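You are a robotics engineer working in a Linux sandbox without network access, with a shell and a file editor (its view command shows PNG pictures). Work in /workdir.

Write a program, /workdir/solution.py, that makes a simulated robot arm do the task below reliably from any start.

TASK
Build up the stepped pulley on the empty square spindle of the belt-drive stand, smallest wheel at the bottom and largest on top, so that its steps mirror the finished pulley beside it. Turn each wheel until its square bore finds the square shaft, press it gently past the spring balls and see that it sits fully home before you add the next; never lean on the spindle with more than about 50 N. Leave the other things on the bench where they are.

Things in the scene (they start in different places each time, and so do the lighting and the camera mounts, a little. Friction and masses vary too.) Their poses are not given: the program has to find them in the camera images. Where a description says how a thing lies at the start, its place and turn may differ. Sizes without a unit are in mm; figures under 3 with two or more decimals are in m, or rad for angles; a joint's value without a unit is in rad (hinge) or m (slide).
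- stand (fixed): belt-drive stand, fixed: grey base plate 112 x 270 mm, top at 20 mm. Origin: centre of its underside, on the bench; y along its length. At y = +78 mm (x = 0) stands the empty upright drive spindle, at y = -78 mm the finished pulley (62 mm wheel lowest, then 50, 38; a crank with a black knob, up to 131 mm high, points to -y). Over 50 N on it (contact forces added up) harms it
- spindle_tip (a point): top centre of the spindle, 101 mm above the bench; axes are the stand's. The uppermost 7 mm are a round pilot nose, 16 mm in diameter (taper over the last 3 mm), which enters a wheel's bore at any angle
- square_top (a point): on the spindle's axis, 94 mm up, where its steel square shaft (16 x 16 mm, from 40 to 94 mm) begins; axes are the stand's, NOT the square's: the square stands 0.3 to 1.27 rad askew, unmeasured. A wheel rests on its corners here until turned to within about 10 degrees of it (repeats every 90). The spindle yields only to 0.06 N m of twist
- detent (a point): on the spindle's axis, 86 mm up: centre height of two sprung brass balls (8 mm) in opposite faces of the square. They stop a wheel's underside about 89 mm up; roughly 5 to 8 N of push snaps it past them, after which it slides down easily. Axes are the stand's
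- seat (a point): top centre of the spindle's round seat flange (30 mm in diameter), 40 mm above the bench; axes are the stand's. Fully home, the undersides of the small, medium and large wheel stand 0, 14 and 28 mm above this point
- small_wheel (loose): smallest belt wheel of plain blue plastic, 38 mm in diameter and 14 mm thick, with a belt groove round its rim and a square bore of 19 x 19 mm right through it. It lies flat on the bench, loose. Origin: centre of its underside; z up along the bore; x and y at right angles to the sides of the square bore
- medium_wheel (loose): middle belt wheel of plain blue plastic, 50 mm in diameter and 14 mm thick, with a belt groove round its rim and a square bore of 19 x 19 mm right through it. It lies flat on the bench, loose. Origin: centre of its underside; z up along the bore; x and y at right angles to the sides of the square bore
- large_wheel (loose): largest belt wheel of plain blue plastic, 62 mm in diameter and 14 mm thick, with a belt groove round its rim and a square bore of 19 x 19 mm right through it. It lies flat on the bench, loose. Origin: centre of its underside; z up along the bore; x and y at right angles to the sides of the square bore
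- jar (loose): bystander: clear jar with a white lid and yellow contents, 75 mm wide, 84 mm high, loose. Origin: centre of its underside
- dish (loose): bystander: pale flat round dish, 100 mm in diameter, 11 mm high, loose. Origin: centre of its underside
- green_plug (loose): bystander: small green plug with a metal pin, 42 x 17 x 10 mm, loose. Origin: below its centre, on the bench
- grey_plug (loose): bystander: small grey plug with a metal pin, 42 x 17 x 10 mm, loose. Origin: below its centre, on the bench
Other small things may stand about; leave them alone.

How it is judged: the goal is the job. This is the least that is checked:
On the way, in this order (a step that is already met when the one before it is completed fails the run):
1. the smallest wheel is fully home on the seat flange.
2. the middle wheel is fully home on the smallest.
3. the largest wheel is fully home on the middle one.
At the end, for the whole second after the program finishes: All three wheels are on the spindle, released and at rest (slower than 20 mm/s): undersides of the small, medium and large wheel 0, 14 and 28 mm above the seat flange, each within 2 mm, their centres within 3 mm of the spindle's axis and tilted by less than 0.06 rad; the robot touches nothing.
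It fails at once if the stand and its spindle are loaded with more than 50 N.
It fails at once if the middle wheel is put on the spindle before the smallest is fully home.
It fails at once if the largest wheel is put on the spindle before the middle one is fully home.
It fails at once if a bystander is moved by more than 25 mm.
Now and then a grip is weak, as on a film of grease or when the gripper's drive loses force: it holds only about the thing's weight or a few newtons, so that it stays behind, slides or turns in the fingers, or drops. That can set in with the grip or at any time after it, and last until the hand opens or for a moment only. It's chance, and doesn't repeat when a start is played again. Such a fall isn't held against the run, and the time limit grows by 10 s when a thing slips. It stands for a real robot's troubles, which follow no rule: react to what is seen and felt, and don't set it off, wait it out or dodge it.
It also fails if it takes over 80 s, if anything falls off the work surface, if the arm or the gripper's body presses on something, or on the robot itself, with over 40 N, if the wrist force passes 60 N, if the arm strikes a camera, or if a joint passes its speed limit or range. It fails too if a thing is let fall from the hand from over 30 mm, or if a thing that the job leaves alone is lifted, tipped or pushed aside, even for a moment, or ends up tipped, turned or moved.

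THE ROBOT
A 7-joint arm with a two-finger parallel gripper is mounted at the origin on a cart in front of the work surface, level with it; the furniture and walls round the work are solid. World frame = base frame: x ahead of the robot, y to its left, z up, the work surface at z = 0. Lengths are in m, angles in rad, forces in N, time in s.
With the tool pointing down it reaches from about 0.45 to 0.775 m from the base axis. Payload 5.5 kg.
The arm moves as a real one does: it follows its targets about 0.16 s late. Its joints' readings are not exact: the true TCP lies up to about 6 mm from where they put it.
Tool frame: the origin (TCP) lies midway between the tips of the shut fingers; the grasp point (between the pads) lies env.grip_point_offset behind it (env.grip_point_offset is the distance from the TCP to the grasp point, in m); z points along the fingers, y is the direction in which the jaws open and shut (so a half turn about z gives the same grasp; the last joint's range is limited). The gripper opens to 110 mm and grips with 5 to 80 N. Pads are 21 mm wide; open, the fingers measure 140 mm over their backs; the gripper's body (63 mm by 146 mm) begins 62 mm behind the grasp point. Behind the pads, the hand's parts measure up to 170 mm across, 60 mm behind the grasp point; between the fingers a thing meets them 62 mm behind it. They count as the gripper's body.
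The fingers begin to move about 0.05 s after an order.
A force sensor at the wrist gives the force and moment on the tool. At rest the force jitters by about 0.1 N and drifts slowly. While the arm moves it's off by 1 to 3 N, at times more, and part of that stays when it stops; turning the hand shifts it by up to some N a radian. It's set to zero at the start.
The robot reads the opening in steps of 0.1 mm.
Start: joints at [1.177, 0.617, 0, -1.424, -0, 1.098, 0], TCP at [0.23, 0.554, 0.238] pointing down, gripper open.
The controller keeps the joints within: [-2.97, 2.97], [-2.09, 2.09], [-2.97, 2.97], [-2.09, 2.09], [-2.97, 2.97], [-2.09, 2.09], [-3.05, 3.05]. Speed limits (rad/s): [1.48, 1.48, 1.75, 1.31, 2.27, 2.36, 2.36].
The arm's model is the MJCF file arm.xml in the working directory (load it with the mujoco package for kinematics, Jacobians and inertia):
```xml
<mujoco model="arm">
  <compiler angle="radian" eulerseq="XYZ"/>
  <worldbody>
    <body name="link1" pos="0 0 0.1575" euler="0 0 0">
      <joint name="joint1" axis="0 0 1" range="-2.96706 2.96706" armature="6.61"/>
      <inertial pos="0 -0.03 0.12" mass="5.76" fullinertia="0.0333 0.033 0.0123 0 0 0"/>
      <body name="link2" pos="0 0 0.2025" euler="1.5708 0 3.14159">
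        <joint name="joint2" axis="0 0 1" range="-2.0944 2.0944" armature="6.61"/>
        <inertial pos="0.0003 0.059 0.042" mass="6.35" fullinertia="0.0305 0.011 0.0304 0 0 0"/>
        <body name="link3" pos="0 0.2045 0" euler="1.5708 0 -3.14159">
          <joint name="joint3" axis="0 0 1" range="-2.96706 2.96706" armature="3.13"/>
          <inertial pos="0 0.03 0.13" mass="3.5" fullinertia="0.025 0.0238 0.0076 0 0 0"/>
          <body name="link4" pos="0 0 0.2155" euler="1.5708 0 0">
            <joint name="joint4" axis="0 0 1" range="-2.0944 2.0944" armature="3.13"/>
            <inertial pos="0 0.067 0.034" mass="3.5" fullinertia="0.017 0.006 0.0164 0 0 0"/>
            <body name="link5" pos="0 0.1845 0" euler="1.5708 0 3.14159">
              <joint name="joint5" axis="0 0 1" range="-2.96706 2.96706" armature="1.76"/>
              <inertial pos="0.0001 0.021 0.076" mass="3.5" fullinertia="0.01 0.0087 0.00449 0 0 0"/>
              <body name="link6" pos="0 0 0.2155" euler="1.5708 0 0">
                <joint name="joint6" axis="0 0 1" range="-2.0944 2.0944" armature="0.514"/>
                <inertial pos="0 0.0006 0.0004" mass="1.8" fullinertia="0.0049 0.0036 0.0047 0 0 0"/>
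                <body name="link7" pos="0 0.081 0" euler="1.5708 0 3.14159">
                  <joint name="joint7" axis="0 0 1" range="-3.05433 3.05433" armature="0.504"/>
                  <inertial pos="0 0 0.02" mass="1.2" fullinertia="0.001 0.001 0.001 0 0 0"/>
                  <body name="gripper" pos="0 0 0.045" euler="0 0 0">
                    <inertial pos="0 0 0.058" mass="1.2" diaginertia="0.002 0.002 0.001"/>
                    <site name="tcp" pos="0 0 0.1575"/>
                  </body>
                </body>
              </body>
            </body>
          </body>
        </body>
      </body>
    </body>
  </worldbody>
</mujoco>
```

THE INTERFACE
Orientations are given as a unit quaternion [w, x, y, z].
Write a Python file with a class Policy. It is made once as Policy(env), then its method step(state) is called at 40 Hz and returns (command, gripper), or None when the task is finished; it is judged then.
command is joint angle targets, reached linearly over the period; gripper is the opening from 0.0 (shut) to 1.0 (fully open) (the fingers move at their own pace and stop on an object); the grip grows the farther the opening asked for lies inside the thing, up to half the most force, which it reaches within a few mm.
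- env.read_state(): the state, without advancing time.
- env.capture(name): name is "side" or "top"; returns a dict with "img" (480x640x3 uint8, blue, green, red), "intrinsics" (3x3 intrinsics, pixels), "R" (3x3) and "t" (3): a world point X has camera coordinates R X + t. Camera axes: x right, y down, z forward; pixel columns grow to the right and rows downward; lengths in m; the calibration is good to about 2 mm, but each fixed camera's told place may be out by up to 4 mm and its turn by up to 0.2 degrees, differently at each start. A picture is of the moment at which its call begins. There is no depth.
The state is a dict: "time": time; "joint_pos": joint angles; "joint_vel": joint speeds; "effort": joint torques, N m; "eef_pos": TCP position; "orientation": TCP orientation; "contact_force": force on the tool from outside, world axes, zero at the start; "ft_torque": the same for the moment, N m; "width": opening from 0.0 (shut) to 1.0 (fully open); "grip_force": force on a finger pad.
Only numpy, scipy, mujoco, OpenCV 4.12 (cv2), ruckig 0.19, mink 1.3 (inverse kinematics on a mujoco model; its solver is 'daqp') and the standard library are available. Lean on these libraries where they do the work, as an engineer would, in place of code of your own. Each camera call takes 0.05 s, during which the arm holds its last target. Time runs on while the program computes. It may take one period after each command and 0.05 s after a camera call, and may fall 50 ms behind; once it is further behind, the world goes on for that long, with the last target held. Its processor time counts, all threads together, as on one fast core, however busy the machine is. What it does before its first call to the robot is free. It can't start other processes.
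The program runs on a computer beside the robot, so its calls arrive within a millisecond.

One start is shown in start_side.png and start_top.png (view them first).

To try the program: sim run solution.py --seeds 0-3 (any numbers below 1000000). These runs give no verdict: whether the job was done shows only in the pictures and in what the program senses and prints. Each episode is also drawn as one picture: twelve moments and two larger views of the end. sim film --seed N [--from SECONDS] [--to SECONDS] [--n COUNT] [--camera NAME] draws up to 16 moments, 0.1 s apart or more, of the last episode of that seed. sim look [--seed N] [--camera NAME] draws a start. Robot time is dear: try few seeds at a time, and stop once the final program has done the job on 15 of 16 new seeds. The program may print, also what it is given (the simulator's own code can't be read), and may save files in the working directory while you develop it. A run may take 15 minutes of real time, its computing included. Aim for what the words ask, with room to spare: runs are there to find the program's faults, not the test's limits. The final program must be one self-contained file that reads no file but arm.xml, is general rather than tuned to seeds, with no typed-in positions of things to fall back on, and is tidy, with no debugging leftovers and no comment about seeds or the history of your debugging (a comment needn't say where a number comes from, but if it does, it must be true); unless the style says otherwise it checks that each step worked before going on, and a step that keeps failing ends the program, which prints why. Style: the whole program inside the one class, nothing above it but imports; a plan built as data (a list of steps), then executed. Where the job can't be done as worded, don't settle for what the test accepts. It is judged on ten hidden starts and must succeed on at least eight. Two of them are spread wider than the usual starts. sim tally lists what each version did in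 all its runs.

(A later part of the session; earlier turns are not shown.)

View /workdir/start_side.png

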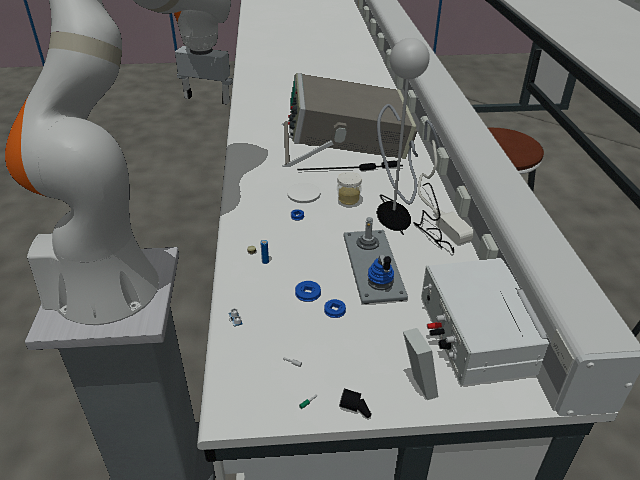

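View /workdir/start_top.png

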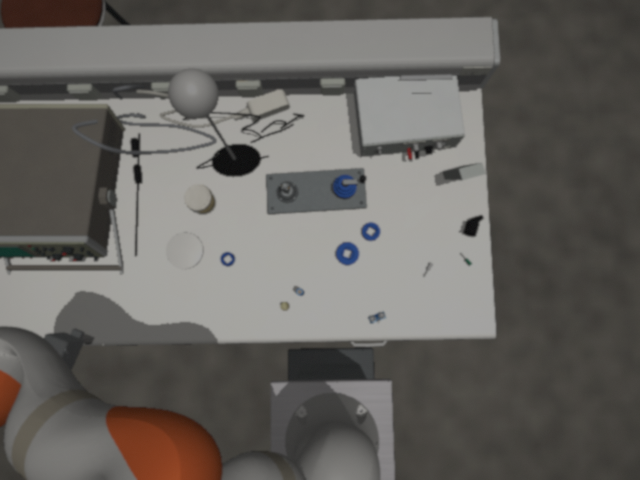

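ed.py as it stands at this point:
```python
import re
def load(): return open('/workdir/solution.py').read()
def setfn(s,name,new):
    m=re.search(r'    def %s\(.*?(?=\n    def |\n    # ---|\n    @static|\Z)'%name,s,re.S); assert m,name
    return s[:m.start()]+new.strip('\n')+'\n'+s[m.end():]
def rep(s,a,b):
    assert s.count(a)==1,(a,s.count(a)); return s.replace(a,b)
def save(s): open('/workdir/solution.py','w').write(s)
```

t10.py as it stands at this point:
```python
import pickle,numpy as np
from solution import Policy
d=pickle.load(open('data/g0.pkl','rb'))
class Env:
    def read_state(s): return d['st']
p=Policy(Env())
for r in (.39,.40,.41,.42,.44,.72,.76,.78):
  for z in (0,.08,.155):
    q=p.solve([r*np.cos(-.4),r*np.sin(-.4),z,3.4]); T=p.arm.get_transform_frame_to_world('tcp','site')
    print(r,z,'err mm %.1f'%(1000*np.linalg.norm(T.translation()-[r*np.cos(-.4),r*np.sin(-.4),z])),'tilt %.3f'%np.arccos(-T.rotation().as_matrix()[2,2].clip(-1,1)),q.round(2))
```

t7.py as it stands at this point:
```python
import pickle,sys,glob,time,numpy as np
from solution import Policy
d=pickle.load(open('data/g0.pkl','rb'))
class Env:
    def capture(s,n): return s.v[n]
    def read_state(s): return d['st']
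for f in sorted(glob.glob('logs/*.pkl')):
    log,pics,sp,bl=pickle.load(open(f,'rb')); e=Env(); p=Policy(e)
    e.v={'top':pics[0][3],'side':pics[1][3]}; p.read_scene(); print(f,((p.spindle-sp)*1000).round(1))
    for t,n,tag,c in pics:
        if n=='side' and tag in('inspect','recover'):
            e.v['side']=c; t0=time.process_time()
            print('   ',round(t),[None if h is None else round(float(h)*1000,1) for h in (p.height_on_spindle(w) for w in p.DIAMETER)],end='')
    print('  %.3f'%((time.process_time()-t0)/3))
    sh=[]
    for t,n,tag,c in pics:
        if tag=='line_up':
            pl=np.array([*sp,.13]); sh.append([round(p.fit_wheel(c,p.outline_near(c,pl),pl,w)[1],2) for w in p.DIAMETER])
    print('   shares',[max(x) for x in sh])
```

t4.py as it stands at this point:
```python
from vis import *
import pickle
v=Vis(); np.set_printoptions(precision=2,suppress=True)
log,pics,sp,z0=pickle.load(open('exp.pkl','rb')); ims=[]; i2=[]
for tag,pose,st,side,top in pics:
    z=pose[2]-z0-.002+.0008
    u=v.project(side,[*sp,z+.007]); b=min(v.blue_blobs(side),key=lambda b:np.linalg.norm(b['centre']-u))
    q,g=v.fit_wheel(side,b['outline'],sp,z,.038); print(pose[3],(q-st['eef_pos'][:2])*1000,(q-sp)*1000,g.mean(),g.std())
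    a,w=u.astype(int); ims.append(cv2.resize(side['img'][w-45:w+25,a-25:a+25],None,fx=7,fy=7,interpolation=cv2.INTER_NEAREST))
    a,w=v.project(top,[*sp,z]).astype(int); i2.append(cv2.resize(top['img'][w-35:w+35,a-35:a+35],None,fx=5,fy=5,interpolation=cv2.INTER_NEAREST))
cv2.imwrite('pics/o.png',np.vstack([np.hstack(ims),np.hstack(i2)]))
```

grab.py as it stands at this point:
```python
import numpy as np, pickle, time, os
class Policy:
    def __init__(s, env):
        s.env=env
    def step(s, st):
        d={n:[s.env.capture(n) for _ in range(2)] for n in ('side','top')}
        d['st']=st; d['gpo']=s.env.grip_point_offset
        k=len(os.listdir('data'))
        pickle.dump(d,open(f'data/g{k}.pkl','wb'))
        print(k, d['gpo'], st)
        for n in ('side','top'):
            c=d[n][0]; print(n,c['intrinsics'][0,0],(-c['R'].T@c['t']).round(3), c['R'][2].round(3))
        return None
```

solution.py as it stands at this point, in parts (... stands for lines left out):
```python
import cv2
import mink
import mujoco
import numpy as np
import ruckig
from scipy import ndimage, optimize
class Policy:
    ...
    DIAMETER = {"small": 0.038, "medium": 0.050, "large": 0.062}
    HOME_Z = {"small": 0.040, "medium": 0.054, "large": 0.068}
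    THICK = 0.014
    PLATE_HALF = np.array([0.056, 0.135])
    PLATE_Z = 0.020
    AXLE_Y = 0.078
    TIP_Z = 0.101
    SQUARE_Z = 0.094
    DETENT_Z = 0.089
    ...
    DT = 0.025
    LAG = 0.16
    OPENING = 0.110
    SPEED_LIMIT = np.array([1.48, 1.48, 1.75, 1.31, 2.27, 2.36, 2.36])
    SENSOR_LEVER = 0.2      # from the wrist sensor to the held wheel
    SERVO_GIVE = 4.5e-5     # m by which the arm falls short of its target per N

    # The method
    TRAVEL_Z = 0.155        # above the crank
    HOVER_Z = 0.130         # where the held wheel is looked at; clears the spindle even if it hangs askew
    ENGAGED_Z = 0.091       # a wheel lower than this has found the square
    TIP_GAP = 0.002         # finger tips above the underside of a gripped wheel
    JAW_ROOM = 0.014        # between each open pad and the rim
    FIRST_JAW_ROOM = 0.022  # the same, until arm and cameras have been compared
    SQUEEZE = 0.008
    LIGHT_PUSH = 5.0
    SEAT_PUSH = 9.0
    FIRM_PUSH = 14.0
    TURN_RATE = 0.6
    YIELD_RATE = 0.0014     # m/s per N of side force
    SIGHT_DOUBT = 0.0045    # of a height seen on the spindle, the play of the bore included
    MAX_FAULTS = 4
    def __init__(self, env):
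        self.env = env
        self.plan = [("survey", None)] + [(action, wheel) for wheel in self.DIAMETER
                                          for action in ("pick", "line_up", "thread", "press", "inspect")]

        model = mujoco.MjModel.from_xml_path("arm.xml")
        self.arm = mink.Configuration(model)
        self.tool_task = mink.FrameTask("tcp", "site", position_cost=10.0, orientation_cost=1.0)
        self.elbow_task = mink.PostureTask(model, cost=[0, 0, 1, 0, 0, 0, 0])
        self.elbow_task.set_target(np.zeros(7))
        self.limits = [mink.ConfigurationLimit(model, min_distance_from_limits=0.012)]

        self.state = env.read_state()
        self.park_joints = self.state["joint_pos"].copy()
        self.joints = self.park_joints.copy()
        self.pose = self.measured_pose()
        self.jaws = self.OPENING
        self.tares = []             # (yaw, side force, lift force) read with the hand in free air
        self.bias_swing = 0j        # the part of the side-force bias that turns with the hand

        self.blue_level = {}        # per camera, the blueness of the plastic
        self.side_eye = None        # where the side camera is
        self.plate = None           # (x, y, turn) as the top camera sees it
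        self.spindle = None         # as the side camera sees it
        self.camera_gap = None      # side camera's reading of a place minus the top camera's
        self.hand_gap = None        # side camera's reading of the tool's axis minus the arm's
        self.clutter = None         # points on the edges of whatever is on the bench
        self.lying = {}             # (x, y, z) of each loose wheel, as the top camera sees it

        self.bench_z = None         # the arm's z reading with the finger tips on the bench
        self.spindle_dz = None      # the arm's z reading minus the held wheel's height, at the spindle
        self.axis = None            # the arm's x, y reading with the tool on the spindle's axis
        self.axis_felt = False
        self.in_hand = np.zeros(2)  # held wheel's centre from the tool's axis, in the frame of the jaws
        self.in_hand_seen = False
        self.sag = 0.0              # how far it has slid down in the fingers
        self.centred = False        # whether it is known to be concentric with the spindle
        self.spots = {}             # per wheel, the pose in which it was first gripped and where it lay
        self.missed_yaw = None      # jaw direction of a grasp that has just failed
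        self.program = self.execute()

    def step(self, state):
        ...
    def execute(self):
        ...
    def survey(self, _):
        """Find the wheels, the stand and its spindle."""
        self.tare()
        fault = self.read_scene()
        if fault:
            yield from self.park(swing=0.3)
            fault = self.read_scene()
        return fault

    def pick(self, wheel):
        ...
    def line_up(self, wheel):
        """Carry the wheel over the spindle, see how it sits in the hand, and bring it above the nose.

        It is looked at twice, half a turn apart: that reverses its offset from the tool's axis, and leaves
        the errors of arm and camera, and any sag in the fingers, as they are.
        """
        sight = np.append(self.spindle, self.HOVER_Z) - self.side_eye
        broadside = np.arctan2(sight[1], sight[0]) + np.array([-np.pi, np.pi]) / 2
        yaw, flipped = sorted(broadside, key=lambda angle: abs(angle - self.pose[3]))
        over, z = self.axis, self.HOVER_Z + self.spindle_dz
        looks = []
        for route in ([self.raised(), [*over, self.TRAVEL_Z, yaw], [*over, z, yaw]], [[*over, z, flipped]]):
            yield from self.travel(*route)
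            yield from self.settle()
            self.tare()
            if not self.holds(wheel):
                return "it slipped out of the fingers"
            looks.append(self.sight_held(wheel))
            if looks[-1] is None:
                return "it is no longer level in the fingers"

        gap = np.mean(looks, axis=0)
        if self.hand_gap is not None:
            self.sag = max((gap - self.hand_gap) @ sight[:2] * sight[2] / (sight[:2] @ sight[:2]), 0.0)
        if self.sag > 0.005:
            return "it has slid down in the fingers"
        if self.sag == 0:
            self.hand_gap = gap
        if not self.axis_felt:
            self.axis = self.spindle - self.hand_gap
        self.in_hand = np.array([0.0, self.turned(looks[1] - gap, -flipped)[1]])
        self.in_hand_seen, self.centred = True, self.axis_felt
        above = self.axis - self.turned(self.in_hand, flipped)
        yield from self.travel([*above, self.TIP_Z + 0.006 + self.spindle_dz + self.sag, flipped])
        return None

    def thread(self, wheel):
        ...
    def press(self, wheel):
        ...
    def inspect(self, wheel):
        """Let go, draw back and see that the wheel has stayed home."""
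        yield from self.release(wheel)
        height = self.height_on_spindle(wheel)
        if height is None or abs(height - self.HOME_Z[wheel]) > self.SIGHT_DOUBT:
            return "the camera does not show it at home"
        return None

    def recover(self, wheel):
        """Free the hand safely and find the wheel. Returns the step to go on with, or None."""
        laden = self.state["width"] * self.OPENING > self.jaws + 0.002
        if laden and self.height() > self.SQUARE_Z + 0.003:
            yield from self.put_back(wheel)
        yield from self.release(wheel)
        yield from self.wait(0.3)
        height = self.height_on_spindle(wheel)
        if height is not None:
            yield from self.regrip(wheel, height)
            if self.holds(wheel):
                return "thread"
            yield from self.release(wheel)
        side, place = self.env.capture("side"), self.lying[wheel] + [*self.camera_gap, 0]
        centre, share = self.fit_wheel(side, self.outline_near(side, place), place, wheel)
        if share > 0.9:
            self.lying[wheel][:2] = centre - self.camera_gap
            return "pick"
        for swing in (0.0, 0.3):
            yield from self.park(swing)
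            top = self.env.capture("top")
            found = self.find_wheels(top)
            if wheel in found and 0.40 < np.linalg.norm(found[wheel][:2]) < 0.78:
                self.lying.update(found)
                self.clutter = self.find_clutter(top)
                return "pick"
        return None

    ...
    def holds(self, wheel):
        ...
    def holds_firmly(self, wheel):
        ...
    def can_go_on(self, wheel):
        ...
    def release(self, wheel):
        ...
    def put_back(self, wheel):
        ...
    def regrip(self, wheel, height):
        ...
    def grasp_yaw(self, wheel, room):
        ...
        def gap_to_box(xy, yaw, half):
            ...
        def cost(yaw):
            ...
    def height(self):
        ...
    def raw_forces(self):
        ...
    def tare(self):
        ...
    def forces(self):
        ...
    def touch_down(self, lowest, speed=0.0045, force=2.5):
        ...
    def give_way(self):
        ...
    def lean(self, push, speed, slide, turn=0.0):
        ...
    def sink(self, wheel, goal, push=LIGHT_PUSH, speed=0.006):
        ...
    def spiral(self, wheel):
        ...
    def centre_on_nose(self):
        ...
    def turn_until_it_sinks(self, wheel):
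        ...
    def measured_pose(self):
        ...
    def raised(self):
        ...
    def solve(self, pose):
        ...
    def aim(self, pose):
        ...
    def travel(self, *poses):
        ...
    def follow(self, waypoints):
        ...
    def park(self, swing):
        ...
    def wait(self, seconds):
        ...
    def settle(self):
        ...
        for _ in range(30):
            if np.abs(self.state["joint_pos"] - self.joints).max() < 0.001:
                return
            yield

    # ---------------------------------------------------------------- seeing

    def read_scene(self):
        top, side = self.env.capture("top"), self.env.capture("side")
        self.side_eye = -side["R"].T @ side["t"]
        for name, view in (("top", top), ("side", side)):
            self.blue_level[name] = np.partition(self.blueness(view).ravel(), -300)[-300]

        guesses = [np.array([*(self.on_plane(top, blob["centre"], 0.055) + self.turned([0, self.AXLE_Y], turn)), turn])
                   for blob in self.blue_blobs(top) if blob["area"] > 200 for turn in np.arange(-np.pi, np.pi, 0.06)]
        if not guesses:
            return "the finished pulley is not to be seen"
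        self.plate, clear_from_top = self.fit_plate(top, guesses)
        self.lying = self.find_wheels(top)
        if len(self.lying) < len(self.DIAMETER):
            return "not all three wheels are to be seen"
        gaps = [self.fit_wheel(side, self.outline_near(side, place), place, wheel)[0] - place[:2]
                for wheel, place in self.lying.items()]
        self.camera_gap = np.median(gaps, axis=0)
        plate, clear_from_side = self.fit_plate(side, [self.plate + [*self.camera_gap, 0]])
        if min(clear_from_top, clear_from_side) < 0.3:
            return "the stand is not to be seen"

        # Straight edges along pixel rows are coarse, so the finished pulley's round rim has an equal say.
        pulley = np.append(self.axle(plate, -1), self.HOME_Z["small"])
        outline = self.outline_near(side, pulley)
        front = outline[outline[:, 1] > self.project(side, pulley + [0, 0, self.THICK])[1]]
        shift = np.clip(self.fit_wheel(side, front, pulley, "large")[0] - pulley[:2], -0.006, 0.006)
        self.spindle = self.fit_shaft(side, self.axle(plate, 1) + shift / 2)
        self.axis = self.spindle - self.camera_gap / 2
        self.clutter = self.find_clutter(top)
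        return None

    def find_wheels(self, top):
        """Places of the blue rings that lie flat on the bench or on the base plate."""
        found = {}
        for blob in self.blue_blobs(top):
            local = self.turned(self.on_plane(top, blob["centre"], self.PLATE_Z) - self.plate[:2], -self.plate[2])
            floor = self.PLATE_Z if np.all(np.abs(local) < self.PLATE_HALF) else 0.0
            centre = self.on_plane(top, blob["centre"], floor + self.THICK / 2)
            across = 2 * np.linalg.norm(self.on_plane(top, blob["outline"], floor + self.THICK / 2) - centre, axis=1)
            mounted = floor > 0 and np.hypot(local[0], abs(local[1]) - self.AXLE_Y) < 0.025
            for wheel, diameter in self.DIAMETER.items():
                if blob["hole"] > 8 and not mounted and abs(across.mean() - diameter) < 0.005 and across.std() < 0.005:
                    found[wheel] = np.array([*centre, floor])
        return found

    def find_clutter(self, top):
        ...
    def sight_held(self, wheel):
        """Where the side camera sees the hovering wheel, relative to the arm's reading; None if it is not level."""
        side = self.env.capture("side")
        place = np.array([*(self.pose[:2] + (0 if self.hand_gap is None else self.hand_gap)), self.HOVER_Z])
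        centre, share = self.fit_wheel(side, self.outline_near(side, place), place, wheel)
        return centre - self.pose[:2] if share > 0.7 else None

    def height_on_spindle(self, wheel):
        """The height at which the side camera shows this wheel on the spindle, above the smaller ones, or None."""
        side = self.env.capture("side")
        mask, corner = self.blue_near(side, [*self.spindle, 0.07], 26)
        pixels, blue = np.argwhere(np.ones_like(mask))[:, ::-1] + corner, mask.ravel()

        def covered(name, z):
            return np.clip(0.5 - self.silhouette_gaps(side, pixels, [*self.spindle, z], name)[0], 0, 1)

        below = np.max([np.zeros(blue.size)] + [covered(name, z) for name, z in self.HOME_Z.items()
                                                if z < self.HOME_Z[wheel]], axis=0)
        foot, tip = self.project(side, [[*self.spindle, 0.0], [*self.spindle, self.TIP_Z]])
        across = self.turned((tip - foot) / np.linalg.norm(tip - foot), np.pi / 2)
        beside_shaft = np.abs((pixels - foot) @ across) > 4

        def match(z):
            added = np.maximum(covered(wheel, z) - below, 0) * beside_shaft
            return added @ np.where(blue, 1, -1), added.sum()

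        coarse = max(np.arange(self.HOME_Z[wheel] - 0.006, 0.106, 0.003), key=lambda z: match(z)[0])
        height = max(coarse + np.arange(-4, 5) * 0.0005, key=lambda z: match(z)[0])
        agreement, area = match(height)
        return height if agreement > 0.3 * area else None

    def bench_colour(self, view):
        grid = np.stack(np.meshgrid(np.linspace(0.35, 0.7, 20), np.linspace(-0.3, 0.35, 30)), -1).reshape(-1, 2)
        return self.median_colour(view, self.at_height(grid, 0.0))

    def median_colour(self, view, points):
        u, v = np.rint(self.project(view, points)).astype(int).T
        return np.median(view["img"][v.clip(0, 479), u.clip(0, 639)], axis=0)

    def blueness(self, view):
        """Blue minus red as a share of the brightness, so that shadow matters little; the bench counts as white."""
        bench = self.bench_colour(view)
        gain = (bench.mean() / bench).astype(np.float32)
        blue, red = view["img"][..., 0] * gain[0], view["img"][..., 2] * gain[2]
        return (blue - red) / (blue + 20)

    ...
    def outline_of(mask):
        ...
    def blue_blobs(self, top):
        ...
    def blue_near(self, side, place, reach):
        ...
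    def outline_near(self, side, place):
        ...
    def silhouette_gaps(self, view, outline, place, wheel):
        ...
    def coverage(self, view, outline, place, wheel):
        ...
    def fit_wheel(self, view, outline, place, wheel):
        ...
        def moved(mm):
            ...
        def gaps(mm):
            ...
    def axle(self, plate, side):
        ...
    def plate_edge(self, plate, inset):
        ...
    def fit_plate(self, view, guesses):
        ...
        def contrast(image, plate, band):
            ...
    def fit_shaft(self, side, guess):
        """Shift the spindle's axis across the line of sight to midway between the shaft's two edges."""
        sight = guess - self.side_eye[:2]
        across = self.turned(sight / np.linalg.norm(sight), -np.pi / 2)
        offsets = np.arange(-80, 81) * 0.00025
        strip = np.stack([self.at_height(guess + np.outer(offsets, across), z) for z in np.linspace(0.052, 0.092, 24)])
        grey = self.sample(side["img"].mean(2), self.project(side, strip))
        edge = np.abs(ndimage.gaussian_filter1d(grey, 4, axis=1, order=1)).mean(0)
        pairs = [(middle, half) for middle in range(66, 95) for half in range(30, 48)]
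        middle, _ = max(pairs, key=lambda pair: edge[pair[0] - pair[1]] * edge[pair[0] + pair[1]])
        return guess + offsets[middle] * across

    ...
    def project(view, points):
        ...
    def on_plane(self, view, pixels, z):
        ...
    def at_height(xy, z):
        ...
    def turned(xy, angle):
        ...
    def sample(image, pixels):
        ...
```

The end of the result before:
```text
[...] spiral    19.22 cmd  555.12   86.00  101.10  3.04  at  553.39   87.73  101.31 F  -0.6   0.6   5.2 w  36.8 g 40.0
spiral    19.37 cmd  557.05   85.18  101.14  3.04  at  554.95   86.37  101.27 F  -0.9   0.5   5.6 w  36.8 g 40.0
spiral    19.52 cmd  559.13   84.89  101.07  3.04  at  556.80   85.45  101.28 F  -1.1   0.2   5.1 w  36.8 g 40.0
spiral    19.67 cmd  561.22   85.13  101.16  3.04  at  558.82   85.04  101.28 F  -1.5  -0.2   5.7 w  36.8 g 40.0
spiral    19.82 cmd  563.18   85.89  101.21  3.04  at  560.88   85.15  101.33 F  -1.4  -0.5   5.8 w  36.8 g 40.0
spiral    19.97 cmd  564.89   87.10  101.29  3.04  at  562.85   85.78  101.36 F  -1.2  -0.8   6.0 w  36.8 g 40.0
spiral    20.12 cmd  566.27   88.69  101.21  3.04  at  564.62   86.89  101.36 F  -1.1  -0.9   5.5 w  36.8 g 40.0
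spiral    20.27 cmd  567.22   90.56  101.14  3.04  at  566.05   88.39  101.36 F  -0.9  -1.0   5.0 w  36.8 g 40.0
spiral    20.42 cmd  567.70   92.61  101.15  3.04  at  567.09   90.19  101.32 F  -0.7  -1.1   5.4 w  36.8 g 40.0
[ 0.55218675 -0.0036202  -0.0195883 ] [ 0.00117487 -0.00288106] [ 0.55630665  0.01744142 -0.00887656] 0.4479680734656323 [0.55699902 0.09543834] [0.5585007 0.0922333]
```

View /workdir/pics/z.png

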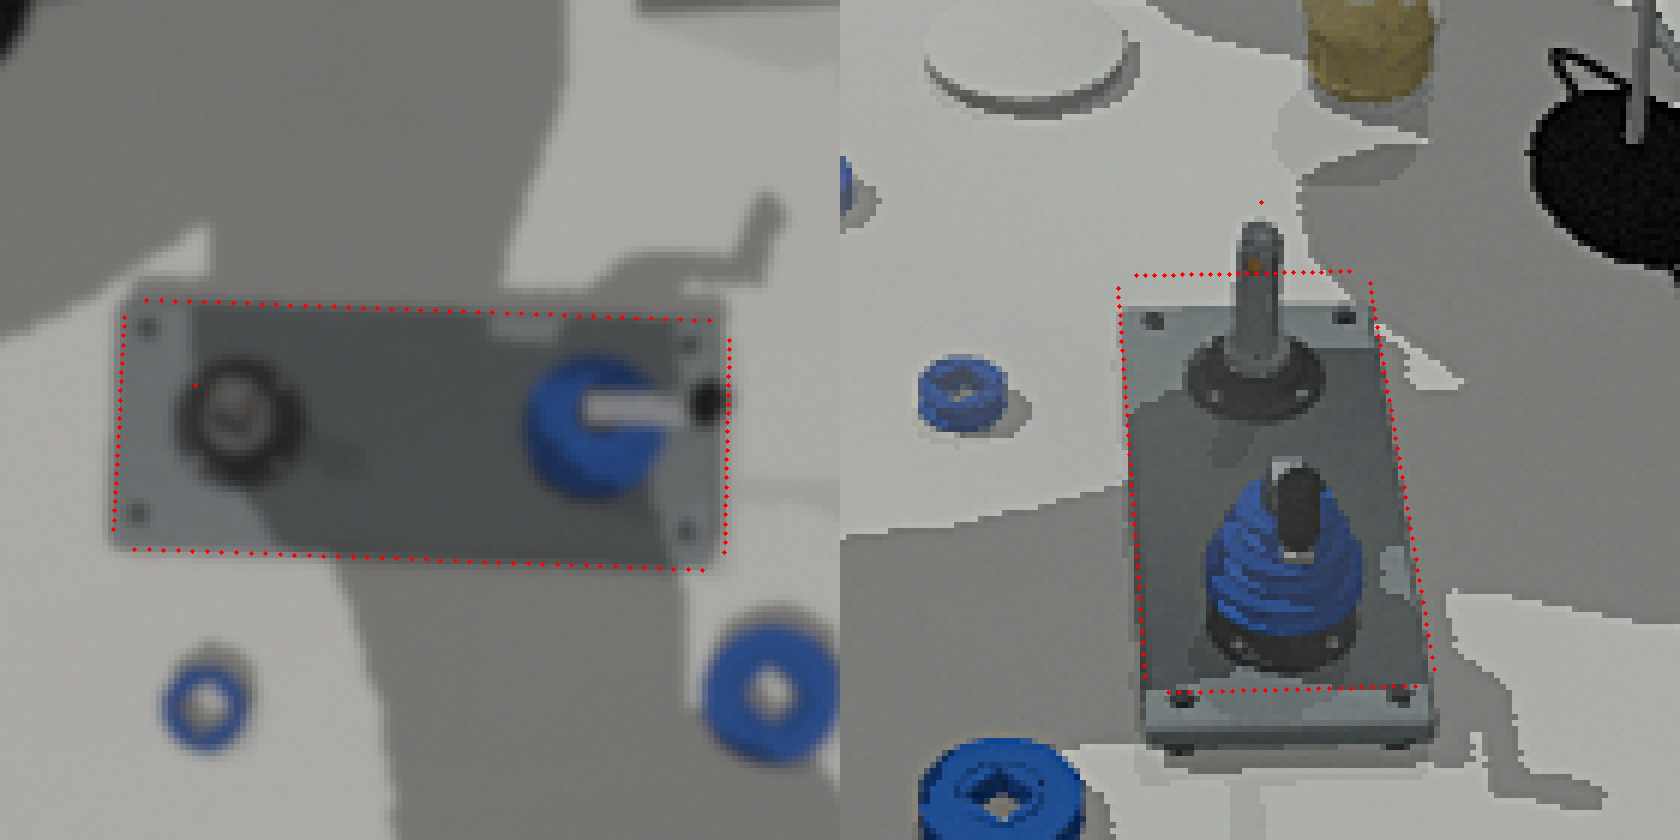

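```bash
cd /workdir; sed -i "s/k=len(os.listdir('data'))/k='x%d'%(abs(d['top'][0]['t'][0])*1e8%1e6)/; s/range(2)/range(1)/; /print/d; /for n in ('side','top'):$/d" grab.py; sim run grab.py --seeds 200-235 | tail -1; cp solution.py v1.py
python - <<'E'
from ed import *
s=load()
s=setfn(s,'read_scene','''
    def read_scene(self):
        top, side = self.env.capture("top"), self.env.capture("side")
        self.side_eye = -side["R"].T @ side["t"]
        for name, view in (("top", top), ("side", side)):
            self.blue_level[name] = np.partition(self.blueness(view).ravel(), -300)[-300]

        self.plate = self.find_plate(top)
        if self.plate is None:
            return "the stand is not to be seen"
        self.lying = self.find_wheels(top)
        if len(self.lying) < len(self.DIAMETER):
            return "not all three wheels are to be seen"
        self.camera_gap = np.median([self.fit_wheel(side, self.outline_near(side, place), place, wheel)[0] - place[:2]
                                     for wheel, place in self.lying.items()], axis=0)

        # Shadows do not disturb the finished pulley's blue rim, so the spindle is measured off from that.
        half_span = self.turned([0, self.AXLE_Y], self.plate[2])
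        place = np.append(self.plate[:2] + self.camera_gap - half_span, self.HOME_Z["small"])
        outline = self.outline_near(side, place)
        front = outline[outline[:, 1] > self.project(side, place + [0, 0, self.THICK])[1]]
        pulley, share = self.fit_wheel(side, front, place, "large")
        if share < 0.35 or np.linalg.norm(pulley - place[:2]) > 0.015:
            return "the two cameras disagree about the stand"
        self.spindle = self.fit_shaft(side, pulley + 2 * half_span)
        self.axis = self.spindle - self.camera_gap / 2
        self.clutter = self.find_clutter(top)
        return None
''')
import re
s=re.sub(r"    def axle\(.*?\n\n","",s,flags=re.S,count=1)
s=setfn(s,'fit_plate','''
    def find_plate(self, top):
        """Pose (x, y, turn) of the base plate, or None: a rectangle darker than the bench, under a blue patch."""
        brightness = np.log(top["img"].mean(2) + 1)

        def contrast(plate, band):
            inner, outer = (self.sample(brightness, self.project(top, self.plate_edge(plate, k))) for k in (band, -band))
            return np.mean(np.tanh((outer - inner) / 0.3))

        guesses = [np.append(self.on_plane(top, blob["centre"], 0.055) + self.turned([0, self.AXLE_Y], turn), turn)
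                   for blob in self.blue_blobs(top) if blob["area"] > 200 for turn in np.arange(-np.pi, np.pi, 0.05)]
        if not guesses:
            return None
        plate, unit = max(guesses, key=lambda guess: contrast(guess, 0.012)), np.array([0.001, 0.001, 0.01])
        for band in (0.007, 0.003):
            options = {"initial_simplex": np.vstack([np.zeros(3), 500 * band * np.eye(3)]), "xatol": 0.05}
            plate = plate + unit * optimize.minimize(lambda d: -contrast(plate + d * unit, band), np.zeros(3),
                                                     method="Nelder-Mead", options=options).x
        return plate if contrast(plate, 0.007) > 0.3 else None
''')
s=setfn(s,'bench_colour','''
    def bench_colour(self, view):
        """Typical colour of the bench within the arm's reach."""
        grid = np.stack(np.meshgrid(np.linspace(0.35, 0.7, 20), np.linspace(-0.3, 0.35, 30)), -1).reshape(-1, 2)
        u, v = np.rint(self.project(view, self.at_height(grid, 0.0))).astype(int).T
        return np.median(view["img"][v.clip(0, 479), u.clip(0, 639)], axis=0)
''')
s=re.sub(r"    def median_colour\(.*?\n\n","",s,flags=re.S,count=1)
s=rep(s,"range(66, 95)","range(60, 101)")
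save(s)
E
cat > t12.py <<'E'
import pickle,glob,numpy as np,cv2,solution,v1
np.set_printoptions(precision=1,suppress=True,linewidth=200)
st=pickle.load(open('data/g0.pkl','rb'))['st']
class Env:
    def __init__(s,v): s.v=v
    def capture(s,n): return s.v[n]
    def read_state(s): return st
truth={'4166':(-.3,.1),'30215':(.3,1),'61688':(.8,4.2),'92115':(.2,1.6),'46475':(.3,1.3),'72470':(-.3,1.9),'73380':(.4,1.8),'52144':(.5,2.1),'16272':(.2,1.6),'86565':(.2,1.3)}
S=[]
for f in glob.glob('old/*.pkl')+glob.glob('logs/*.pkl'):
    l,pics,sp,_=pickle.load(open(f,'rb')); k=f.split('/')[1][:-4]
    S.append((k,{'top':pics[0][3],'side':pics[1][3]},sp+np.array(truth[k])/1000 if k in truth and k!='46475' else None))
for f in sorted(glob.glob('data/gx*'))+['data/g%d.pkl'%i for i in (0,1,3)]:
    d=pickle.load(open(f,'rb')); S.append((f[5:-4],{n:d[n][0] for n in('top','side')},None))
ims=[]
for k,v,tr in S:
    p=solution.Policy(Env(v)); o=v1.Policy(Env(v)); rec={}
    fs,fw=p.fit_shaft,p.fit_wheel
    def a(s,g): rec['g']=g; return fs(s,g)
    def b(*x): rec['w']=fw(*x); rec['pl']=x[2]; return rec['w']
    p.fit_shaft,p.fit_wheel=a,b
    r=p.read_scene(); ro=o.read_scene()
    if r: print(k,r,rec); continue
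    print(k,'new-old',ro or (p.spindle-o.spindle)*1000,'shaft',(p.spindle-rec['g'])*1000,'pulley',(rec['w'][0]-rec['pl'][:2])*1000,round(rec['w'][1],2),'turn %.2f'%p.plate[2],'minr %.3f'%min(np.linalg.norm(x[:2]) for x in p.lying.values()),'' if tr is None else f'TRUTH {(tr-p.spindle)*1000}')
    c=v['side']; u,w=p.project(c,[*p.spindle,.07]).astype(int); im=cv2.resize(c['img'][w-20:w+26,u-18:u+18],None,fx=5,fy=5,interpolation=0)
    q=(p.project(c,[*p.spindle,.101])-[u-18,w-20]+.5)*5; cv2.circle(im,tuple(q.astype(int)),2,(0,0,255),-1); ims.append(im)
ims+= [0*ims[0]]*(-len(ims)%10)
cv2.imwrite('pics/o.png',np.vstack([np.hstack(ims[i:i+10]) for i in range(0,len(ims),10)]))
E
python t12.py
```

View /workdir/pics/o.png

```text
36 run
72470 new-old [0.  0.7] shaft [-0.5  0. ] pulley [ 4.4 -0.3] 0.56 turn 0.11 minr 0.441 TRUTH [-0.4  1.9]
4166 new-old [0.3 0.8] shaft [ 0.5 -0.1] pulley [1.3 1.1] 0.56 turn 0.03 minr 0.480 TRUTH [-0.4 -0.6]
30215 new-old [0.1 0.8] shaft [-1.5  0.4] pulley [ 4.6 -0.6] 0.53 turn -0.17 minr 0.456 TRUTH [0.3 0.7]
73380 new-old [0.4 1.2] shaft [-1.2  0.3] pulley [ 3.3 -1.9] 0.56 turn -0.14 minr 0.485 TRUTH [0.  0.7]
16272 new-old [0.2 0.7] shaft [-1.2  0.2] pulley [ 2.8 -0.3] 0.56 turn -0.13 minr 0.423 TRUTH [0.2 1.5]
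61688 new-old [0.2 1.3] shaft [-0.5  0.1] pulley [2.9 0.5] 0.56 turn -0.09 minr 0.450 TRUTH [0.5 3.3]
92115 new-old [0.1 0.5] shaft [ 0.2 -0.1] pulley [ 2.9 -0.5] 0.56 turn -0.05 minr 0.426 TRUTH [0.1 1.4]
46475 new-old [0.4 1.1] shaft [0. 0.] pulley [1.5 1.1] 0.56 turn 0.11 minr 0.480 
52144 new-old [-0.   0.7] shaft [-0.7  0.1] pulley [3.4 1.2] 0.56 turn -0.19 minr 0.432 TRUTH [0.5 1.6]
86565 new-old [0.3 1.1] shaft [-0.7  0.2] pulley [2.7 1.4] 0.56 turn -0.11 minr 0.457 TRUTH [-0.1  0.2]
32168 new-old [ -1.7 -15.8] shaft [-0.5  0.1] pulley [2.1 2.4] 0.56 turn -0.02 minr 0.437 
gx164510 new-old [0.2 0.7] shaft [0. 0.] pulley [ 2.1 -1.2] 0.56 turn 0.13 minr 0.460 
gx220244 new-old [0.2 0.5] shaft [ 0.5 -0.1] pulley [ 0.  -1.1] 0.56 turn -0.11 minr 0.460 
gx225159 new-old [0.  1.1] shaft [-1.7  0.2] pulley [ 5.7 -2.2] 0.53 turn 0.14 minr 0.463 
gx233602 new-old [0.3 1.1] shaft [0. 0.] pulley [ 2.7 -3.3] 0.59 turn 0.04 minr 0.472 
gx278910 new-old [0.2 1.4] shaft [-0.5  0.1] pulley [-0.2 -0.1] 0.53 turn -0.09 minr 0.433 
gx284427 new-old [-0.   0.8] shaft [0. 0.] pulley [ 2.5 -2.1] 0.59 turn 0.08 minr 0.501 
gx334496 new-old [-0.  0.] shaft [0. 0.] pulley [-0.   0.4] 0.56 turn -0.02 minr 0.486 
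gx359112 new-old [0.2 0.5] shaft [ 0.2 -0. ] pulley [2.1 0.7] 0.56 turn 0.17 minr 0.431 
gx363997 new-old [0.2 1. ] shaft [-0.5  0.1] pulley [ 2.5 -0.5] 0.56 turn 0.16 minr 0.435 
gx388016 new-old [0.3 0.9] shaft [-1.   0.2] pulley [ 5.7 -2.5] 0.5 turn -0.20 minr 0.427 
gx42576 new-old [0.2 1.7] shaft [-0.2  0. ] pulley [ 3.2 -3.4] 0.56 turn -0.07 minr 0.482 
gx426007 new-old [0.2 0.9] shaft [ 0.7 -0.1] pulley [ 1.2 -1.6] 0.56 turn -0.10 minr 0.429 
gx483204 new-old [-0.4 -1.4] shaft [-0.7  0.1] pulley [ 2.  -2.6] 0.56 turn -0.04 minr 0.436 
gx522592 new-old [0.2 0.9] shaft [ 0.2 -0. ] pulley [ 2.7 -1.3] 0.56 turn -0.04 minr 0.455 
gx538841 new-old [0.1 1.2] shaft [-0.5  0.1] pulley [ 2.5 -2.6] 0.53 turn 0.11 minr 0.432 
gx573358 new-old [0.1 0.2] shaft [-0.5  0.1] pulley [ 3.4 -1.5] 0.56 turn 0.05 minr 0.449 
gx583444 new-old [0.1 0.4] shaft [-0.5  0.1] pulley [ 3.  -0.2] 0.53 turn 0.02 minr 0.467 
gx59006 new-old [0.  1.6] shaft [0. 0.] pulley [ 2.5 -0.8] 0.56 turn 0.05 minr 0.421 
gx619730 new-old [0.1 0.8] shaft [-0.2  0.1] pulley [1.9 0.3] 0.56 turn -0.11 minr 0.437 
gx628824 new-old [0.6 1.4] shaft [-0.7  0.2] pulley [3.8 2.4] 0.56 turn -0.09 minr 0.513 
gx653406 new-old [0.2 0.5] shaft [-0.5  0.1] pulley [ 2.8 -0.1] 0.53 turn 0.04 minr 0.424 
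gx685261 new-old the stand is not to be seen shaft [ 2.7 -0.5] pulley [1.4 0.5] 0.56 turn -0.13 minr 0.430 
gx693610 new-old [0.2 0.6] shaft [-0.2  0.1] pulley [ 2.9 -1.3] 0.53 turn -0.10 minr 0.444 
gx700620 new-old [-0.   0.6] shaft [-0.2  0. ] pulley [ 1.7 -1.2] 0.56 turn -0.13 minr 0.502 
gx75382 new-old [-0.3 -1.9] shaft [0. 0.] pulley [ 3.  -1.1] 0.56 turn 0.06 minr 0.440 
gx769801 new-old [-0.4 -1.7] shaft [-0.7  0.2] pulley [ 3.8 -2.2] 0.56 turn -0.08 minr 0.479 
gx830605 new-old [0.2 0.7] shaft [ 0.2 -0. ] pulley [1.7 1.5] 0.56 turn 0.20 minr 0.466 
gx888655 new-old [0.  0.9] shaft [-0.5  0.1] pulley [ 2.1 -0.7] 0.56 turn 0.20 minr 0.428 
gx916179 new-old [0.3 1.7] shaft [-0.7  0.1] pulley [1.  0.3] 0.56 turn 0.07 minr 0.427 
gx924125 new-old [0.1 0.3] shaft [-0.5  0.1] pulley [ 3.1 -2.9] 0.56 turn -0.16 minr 0.424 
gx937982 new-old [-0.4 -2. ] shaft [-0.5  0.1] pulley [1.1 0.1] 0.56 turn -0.08 minr 0.443 
gx939619 new-old [0.1 0.1] shaft [ 0.5 -0.1] pulley [1.6 0.9] 0.56 turn 0.15 minr 0.454 
gx953961 new-old [0.1 0.8] shaft [0. 0.] pulley [1.  2.6] 0.56 turn 0.04 minr 0.437 
gx9624 new-old [0.2 0.6] shaft [-0.5  0.1] pulley [ 1.6 -0.6] 0.53 turn -0.16 minr 0.462 
gx969278 new-old [0.1 1.4] shaft [-0.7  0.1] pulley [3.4 2.7] 0.53 turn -0.06 minr 0.469 
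gx99486 new-old [0.  0.8] shaft [ 0.2 -0. ] pulley [ 1.1 -0.5] 0.56 turn 0.06 minr 0.442 
g0 new-old [0.2 0.9] shaft [-1.   0.2] pulley [ 2.6 -0.3] 0.56 turn 0.17 minr 0.443 
g1 new-old [-0.2 -0.3] shaft [-0.5  0.1] pulley [3. 0.] 0.53 turn -0.16 minr 0.457 
g3 new-old [-0.  -0.2] shaft [-0.2  0. ] pulley [ 1.7 -1.2] 0.56 turn -0.19 minr 0.482
```

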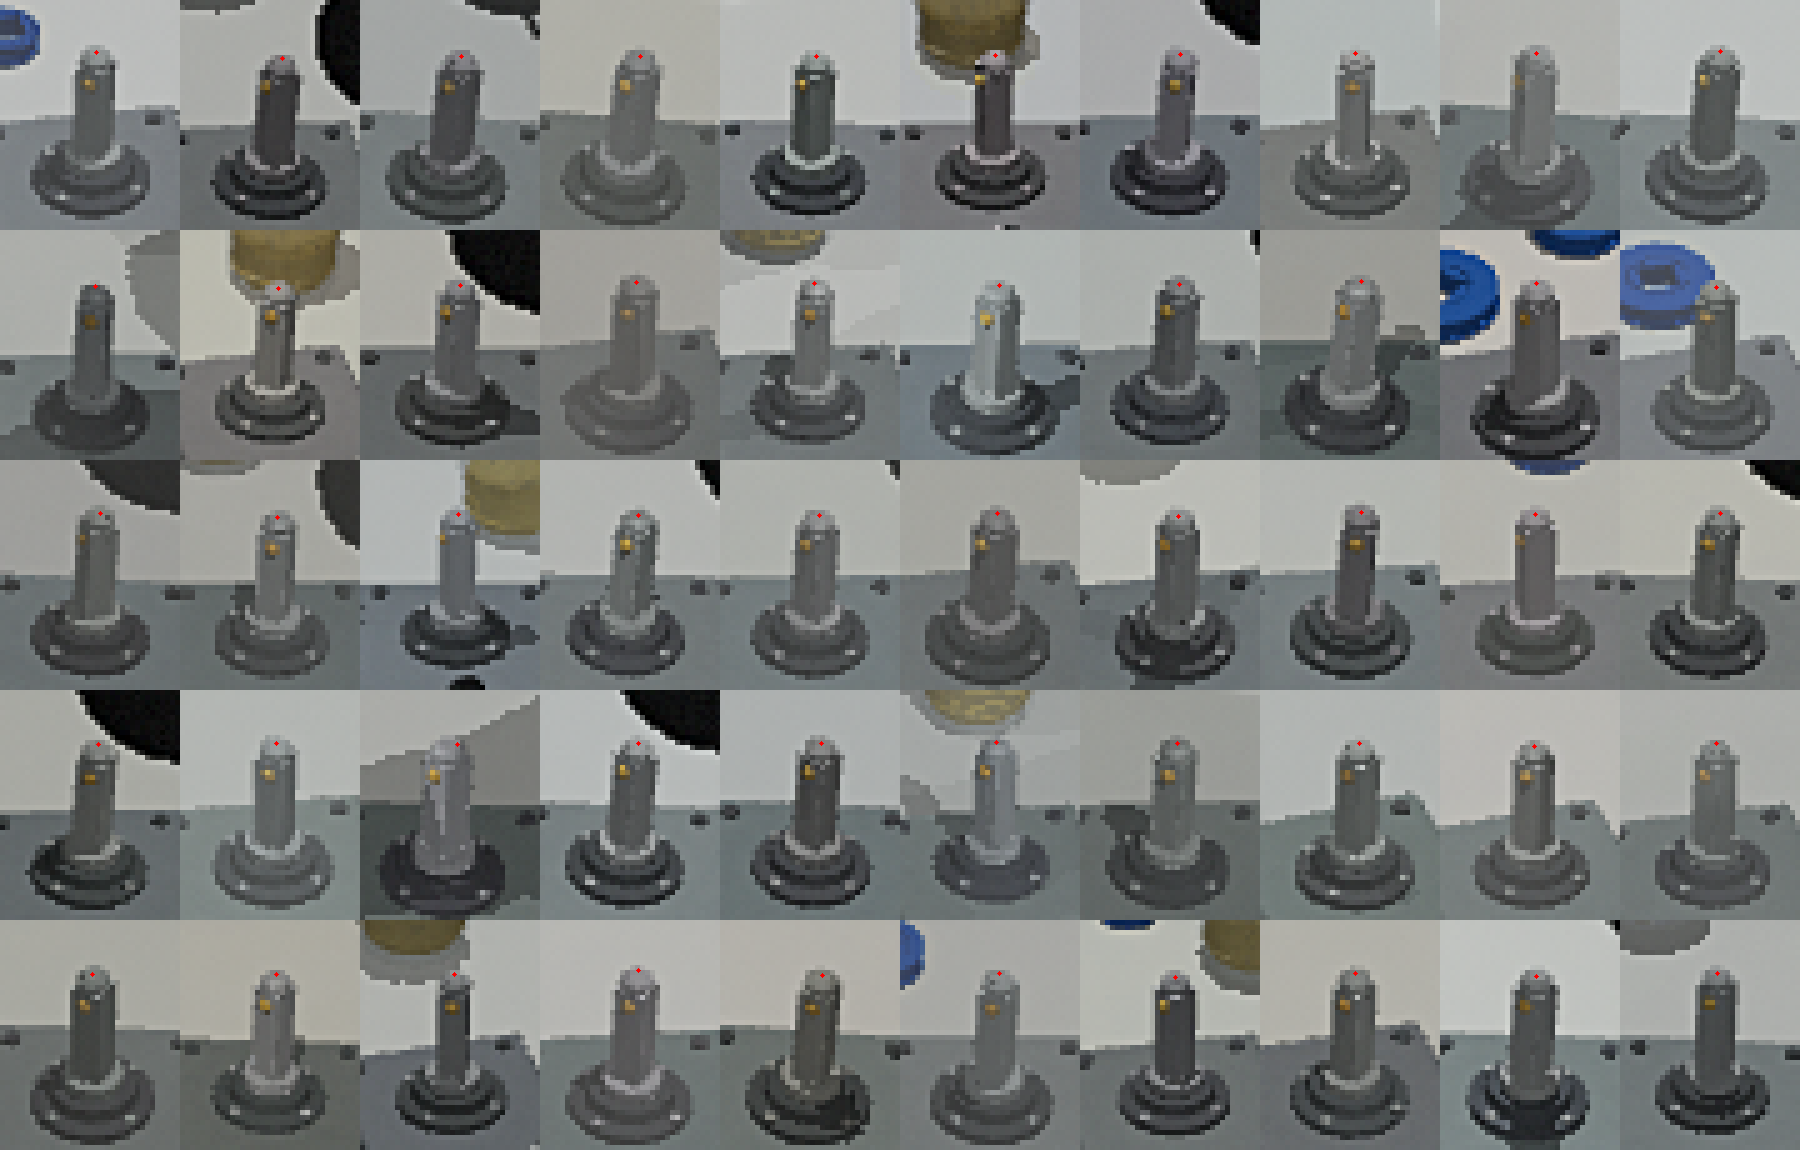

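```bash
cd /workdir; python - <<'E'
from ed import *
import re
s=load()
s=re.sub(r"    def fit_shaft\(.*?(?=    # ---)","",s,flags=re.S,count=1)
s=rep(s,"self.spindle = self.fit_shaft(side, pulley + 2 * half_span)\n","self.spindle = pulley + 2 * half_span\n        self.hover = self.clear_spot(side)\n")
s=rep(s,"    def find_wheels(",'''    def clear_spot(self, side):
        """The place nearest above the spindle at which nothing blue lies behind a held wheel."""
        spots = [np.array([self.spindle[0] + dx, self.spindle[1], self.HOVER_Z + dz])
                 for dx in np.arange(-5, 4) * 0.02 for dz in np.arange(4) * 0.02]
        return min(spots, key=lambda spot: self.blue_near(side, spot, 16)[0].sum()
                   + 100 * np.linalg.norm(spot - [*self.spindle, self.HOVER_Z]))

    def find_wheels(''')
s=rep(s,"        self.camera_gap = None ","        self.hover = None           # (x, y, z) at which the side camera is shown the held wheel\n        self.camera_gap = None ")
s=rep(s,"# where the held wheel is looked at; clears the spindle even if it hangs askew","# a held wheel clears the spindle here even if it hangs askew")
s=rep(s,"sight = np.append(self.spindle, self.HOVER_Z) - self.side_eye","sight = self.hover - self.side_eye")
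s=rep(s,"over, z = self.axis, self.HOVER_Z + self.spindle_dz","over, z = self.hover[:2] + self.axis - self.spindle, self.hover[2] + self.spindle_dz")
s=rep(s,"[*over, self.TRAVEL_Z, yaw], [*over, z, yaw]], [[*over, z, flipped]]):","[*over, max(z, self.TRAVEL_Z), yaw], [*over, z, yaw]],\n                      [[*over, z, flipped]]):")
s=rep(s,"""        yield from self.travel([*above, self.TIP_Z + 0.006 + self.spindle_dz + self.sag, flipped])
""","""        yield from self.travel(*([*above, height + self.spindle_dz + self.sag, flipped]
                                 for height in (self.HOVER_Z, self.TIP_Z + 0.006)))
""")
s=rep(s,"self.hand_gap)), self.HOVER_Z])","self.hand_gap)), self.hover[2]])")
s=setfn(s,'height_on_spindle','''
    def height_on_spindle(self, wheel):
        """The height at which the side camera shows this wheel on the spindle, above the smaller ones, or None."""
        side = self.env.capture("side")
        mask, corner = self.blue_near(side, [*self.spindle, 0.07], 26)
        pixels, votes = np.argwhere(np.ones_like(mask))[:, ::-1] + corner, np.where(mask.ravel(), 1, -1)

        def covered(name, place, margin=0):
            return np.clip(margin + 0.5 - self.silhouette_gaps(side, pixels, place, name)[0], 0, 1)

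        # Pixels of the shaft and of the other wheels, mounted or still loose, say nothing about this one.
        foot, tip = self.project(side, [[*self.spindle, 0.0], [*self.spindle, self.TIP_Z]])
        across = self.turned((tip - foot) / np.linalg.norm(tip - foot), np.pi / 2)
        silent = [np.abs((pixels - foot) @ across) < 4]
        for name, home in self.HOME_Z.items():
            if home < self.HOME_Z[wheel]:
                silent.append(covered(name, [*self.spindle, home]))
            elif name != wheel:
                silent.append(covered(name, self.lying[name] + [*self.camera_gap, 0], margin=2))
        silent = np.max(silent, axis=0)

        def match(z):
            own = np.maximum(covered(wheel, [*self.spindle, z]) - silent, 0)
            return own @ votes, own.sum()

        coarse = max(np.arange(self.HOME_Z[wheel] - 0.006, 0.106, 0.003), key=lambda z: match(z)[0])
        height = max(coarse + np.arange(-4, 5) * 0.0005, key=lambda z: match(z)[0])
        agreement, area = match(height)
        return height if agreement > max(0.3 * area, 8) else None
''')
s=rep(s,"""            inner, outer = (self.sample(brightness, self.project(top, self.plate_edge(plate, k))) for k in (band, -band))
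""","""            inner, outer = (self.sample(brightness, self.project(top, self.plate_edge(plate, inset)))
                            for inset in (band, -band))
""")
save(s)
E
awk 'length>120' solution.py
cat > t13.py <<'E'
import pickle,glob,numpy as np,cv2,solution,os,time
st=pickle.load(open('data/g0.pkl','rb'))['st']
class Env:
    def __init__(s,v): s.v=v
    def capture(s,n): return s.v[n]
    def read_state(s): return st
for i,f in enumerate(sorted(glob.glob('data/gx*'),key=os.path.getmtime)):
    d=pickle.load(open(f,'rb')); p=solution.Policy(Env({n:d[n][0] for n in('top','side')})); t=time.process_time(); r=p.read_scene(); t=time.process_time()-t
    off=(p.hover-[*p.spindle,.13])*1000; h=[p.height_on_spindle(w) for w in ('small',)]
    if r or abs(off).max()>1 or h[0]:
        print(200+i,f,r,off.round(),p.spindle.round(3),h,'%.2f'%t)
        for sd in range(max(200,197+i),min(236,204+i)):
            if not os.path.exists(f'pics/look_{sd}.png'): os.system(f'sim look --seed {sd} >/dev/null')
        print('   seed',min(range(max(200,197+i),min(236,204+i)),key=lambda sd:np.abs(cv2.imread(f'pics/look_{sd}.png').astype(int)-d['side'][0]['img']).mean()))
E
python t13.py; sed -i 's#logs/\*#old/*#' t7.py; sed -i '/^    sh=\[\]/,$d' t7.py; python t7.py | grep -v pkl
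```

```text
202 data/gx220244.pkl None [-40.   0.   0.] [0.678 0.077] [None] 0.15
    23 [39.5, None, None]    40 [56.0, 54.0, None]    56 [62.0, 72.5, 67.5]  0.013
    19 [40.0, None, None]    40 [42.0, 54.5, None]    56 [62.0, 73.0, 68.0]  0.013
    19 [38.0, None, None]    39 [44.5, 52.5, None]    55 [73.5, 70.0, 65.5]  0.013
    26 [39.5, None, None]    35 [39.0, None, None]    35 [39.5, None, None]    55 [55.0, 52.5, None]    70 [74.5, 72.5, 67.5]  0.013
    19 [40.0, None, None]    39 [57.0, 55.0, None]    55 [78.0, 74.0, 68.5]  0.013
    20 [40.0, None, None]    40 [56.0, 54.5, None]    55 [75.5, 72.5, 69.0]  0.013
    22 [40.0, None, None]    34 [97.0, 95.0, 89.5]    46 [58.5, 54.0, None]    62 [76.0, 72.5, 68.5]  0.013
    23 [40.5, None, None]    39 [47.0, 55.0, None]    54 [53.0, 73.0, 68.0]  0.013
    9 [None, None, None]    9 [None, None, None]    31 [39.0, None, None]    48 [41.5, 52.5, None]    62 [86.0, 91.0, 88.0]    68 [54.5, 72.0, 66.5]  0.014
    23 [40.0, None, None]    29 [40.0, None, None]    29 [40.0, None, None]    46 [58.5, 54.5, None]    62 [76.5, 73.0, 68.0]  0.014
[ WARN:0@3.196] global loadsave.cpp:275 findDecoder imread_('pics/look_200.png'): can't open/read file: check file path/integrity
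Traceback (most recent call last):
  File "/workdir/t13.py", line 14, in <module>
    print('   seed',min(range(max(200,197+i),min(236,204+i)),key=lambda sd:np.abs(cv2.imread(f'pics/look_{sd}.png').astype(int)-d['side'][0]['img']).mean()))
                    ~~~^^^^^^^^^^^^^^^^^^^^^^^^^^^^^^^^^^^^^^^^^^^^^^^^^^^^^^^^^^^^^^^^^^^^^^^^^^^^^^^^^^^^^^^^^^^^^^^^^^^^^^^^^^^^^^^^^^^^^^^^^^^^^^^^^^^^^
  File "/workdir/t13.py", line 14, in <lambda>
    print('   seed',min(range(max(200,197+i),min(236,204+i)),key=lambda sd:np.abs(cv2.imread(f'pics/look_{sd}.png').astype(int)-d['side'][0]['img']).mean()))
                                                                                  ^^^^^^^^^^^^^^^^^^^^^^^^^^^^^^^^^^^^^^^^
AttributeError: 'NoneType' object has no attribute 'astype'
```

```bash
cd /workdir; sim look --seed 200; sed -i '/for sd in range/,$d' t13.py; cat >> t13.py <<'E'
        m,c=p.blue_near(d['side'][0],[*p.spindle,.13],16); print('    n',m.sum(),'colour',np.median(d['side'][0]['img'][c[1]:c[1]+33,c[0]:c[0]+33][m],axis=0),p.blue_level['side'])
E
python t13.py; ls pics | grep look; ls pics | grep _2[0-9][0-9] | head -3
```

```text
picture: /workdir/pics/look_13.png
202 data/gx220244.pkl None [-40.   0.   0.] [0.678 0.077] [None] 0.15
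    n 9 colour [15. 10.  7.] 0.7256264
210 data/gx59006.pkl None [-60.   0.   0.] [0.536 0.088] [None] 0.14
    n 193 colour [125.  78.  59.] 0.54950625
213 data/gx363997.pkl None [ 0.  0. 40.] [0.58  0.055] [None] 0.14
    n 180 colour [157.   97.5  73. ] 0.49849206
216 data/gx99486.pkl None [40.  0.  0.] [0.571 0.109] [None] 0.14
    n 121 colour [92. 54. 17.] 0.7220906
220 data/gx359112.pkl None [-40.   0.  40.] [ 0.509 -0.074] [None] 0.16
    n 314 colour [137.  69.  26.] 0.7195639
227 data/gx969278.pkl None [20.  0.  0.] [ 0.594 -0.039] [None] 0.14
    n 7 colour [140.  95.  68.] 0.57395697
228 data/gx628824.pkl None [-40.   0.   0.] [0.673 0.061] [None] 0.15
    n 16 colour [11.5  9.   6. ] 0.7304838
232 data/gx693610.pkl None [-60.   0.   0.] [0.679 0.056] [None] 0.16
    n 14 colour [11.   9.5  5. ] 0.7377588
look_1.png
look_10.png
look_11.png
look_12.png
look_13.png
look_2.png
look_3.png
look_4.png
look_5.png
look_6.png
look_7.png
look_8.png
look_9.png
```

```bash
cd /workdir; sed -i 's#(blue - red) / (blue + 20)#(blue - red) / (blue + 50)#' solution.py; python t13.py | grep -v '^    n'; python t7.py | grep -v pkl | cut -c1-100; python - <<'E'
import subprocess,cv2,pickle,numpy as np
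for f,rg in(('gx363997',range(211,216)),('gx359112',range(218,223))):
    im=pickle.load(open(f'data/{f}.pkl','rb'))['side'][0]['img'].astype(int); r={}
    for sd in rg:
        p=subprocess.run(['sim','look','--seed',str(sd)],capture_output=True,text=True).stdout.split()[-1]
        r[sd]=round(np.abs(cv2.imread(p)-im).mean(),1)
    print(f,r)
E
```

```text
210 data/gx59006.pkl None [-60.   0.   0.] [0.536 0.088] [None] 0.14
213 data/gx363997.pkl None [ 0.  0. 40.] [0.58  0.055] [None] 0.15
216 data/gx99486.pkl None [40.  0.  0.] [0.571 0.11 ] [None] 0.14
220 data/gx359112.pkl None [-40.   0.  40.] [ 0.509 -0.074] [None] 0.16
227 data/gx969278.pkl None [20.  0.  0.] [ 0.594 -0.039] [None] 0.14
    23 [39.5, None, None]    40 [56.0, 54.0, None]    56 [61.5, 72.5, 67.5]  0.013
    19 [40.0, None, None]    40 [42.0, 54.5, None]    56 [62.0, 73.0, 68.0]  0.013
    19 [38.0, None, None]    39 [44.5, 52.0, None]    55 [73.5, 70.0, 65.5]  0.013
    26 [39.5, None, None]    35 [39.5, None, None]    35 [39.5, None, None]    55 [55.0, 52.5, None]
    19 [40.0, None, None]    39 [57.0, 55.0, None]    55 [78.0, 74.0, 68.5]  0.013
    20 [39.5, None, None]    40 [56.0, 54.5, None]    55 [75.5, 72.5, 69.0]  0.013
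    22 [39.5, None, None]    34 [96.5, 94.0, 89.0]    46 [57.5, 53.5, None]    62 [75.5, 72.0, 68.0]
    23 [40.5, None, None]    39 [46.5, 55.0, None]    54 [53.0, 73.0, 68.0]  0.013
    9 [None, None, None]    9 [None, None, None]    31 [39.0, None, None]    48 [41.5, 52.5, None]  
    23 [39.5, None, None]    29 [40.0, None, None]    29 [40.0, None, None]    46 [59.0, 54.5, None]
gx363997 {211: np.float64(34.0), 212: np.float64(26.7), 213: np.float64(25.9), 214: np.float64(0.0), 215: np.float64(26.9)}
gx359112 {218: np.float64(23.9), 219: np.float64(23.6), 220: np.float64(0.0), 221: np.float64(26.3), 222: np.float64(27.8)}
```

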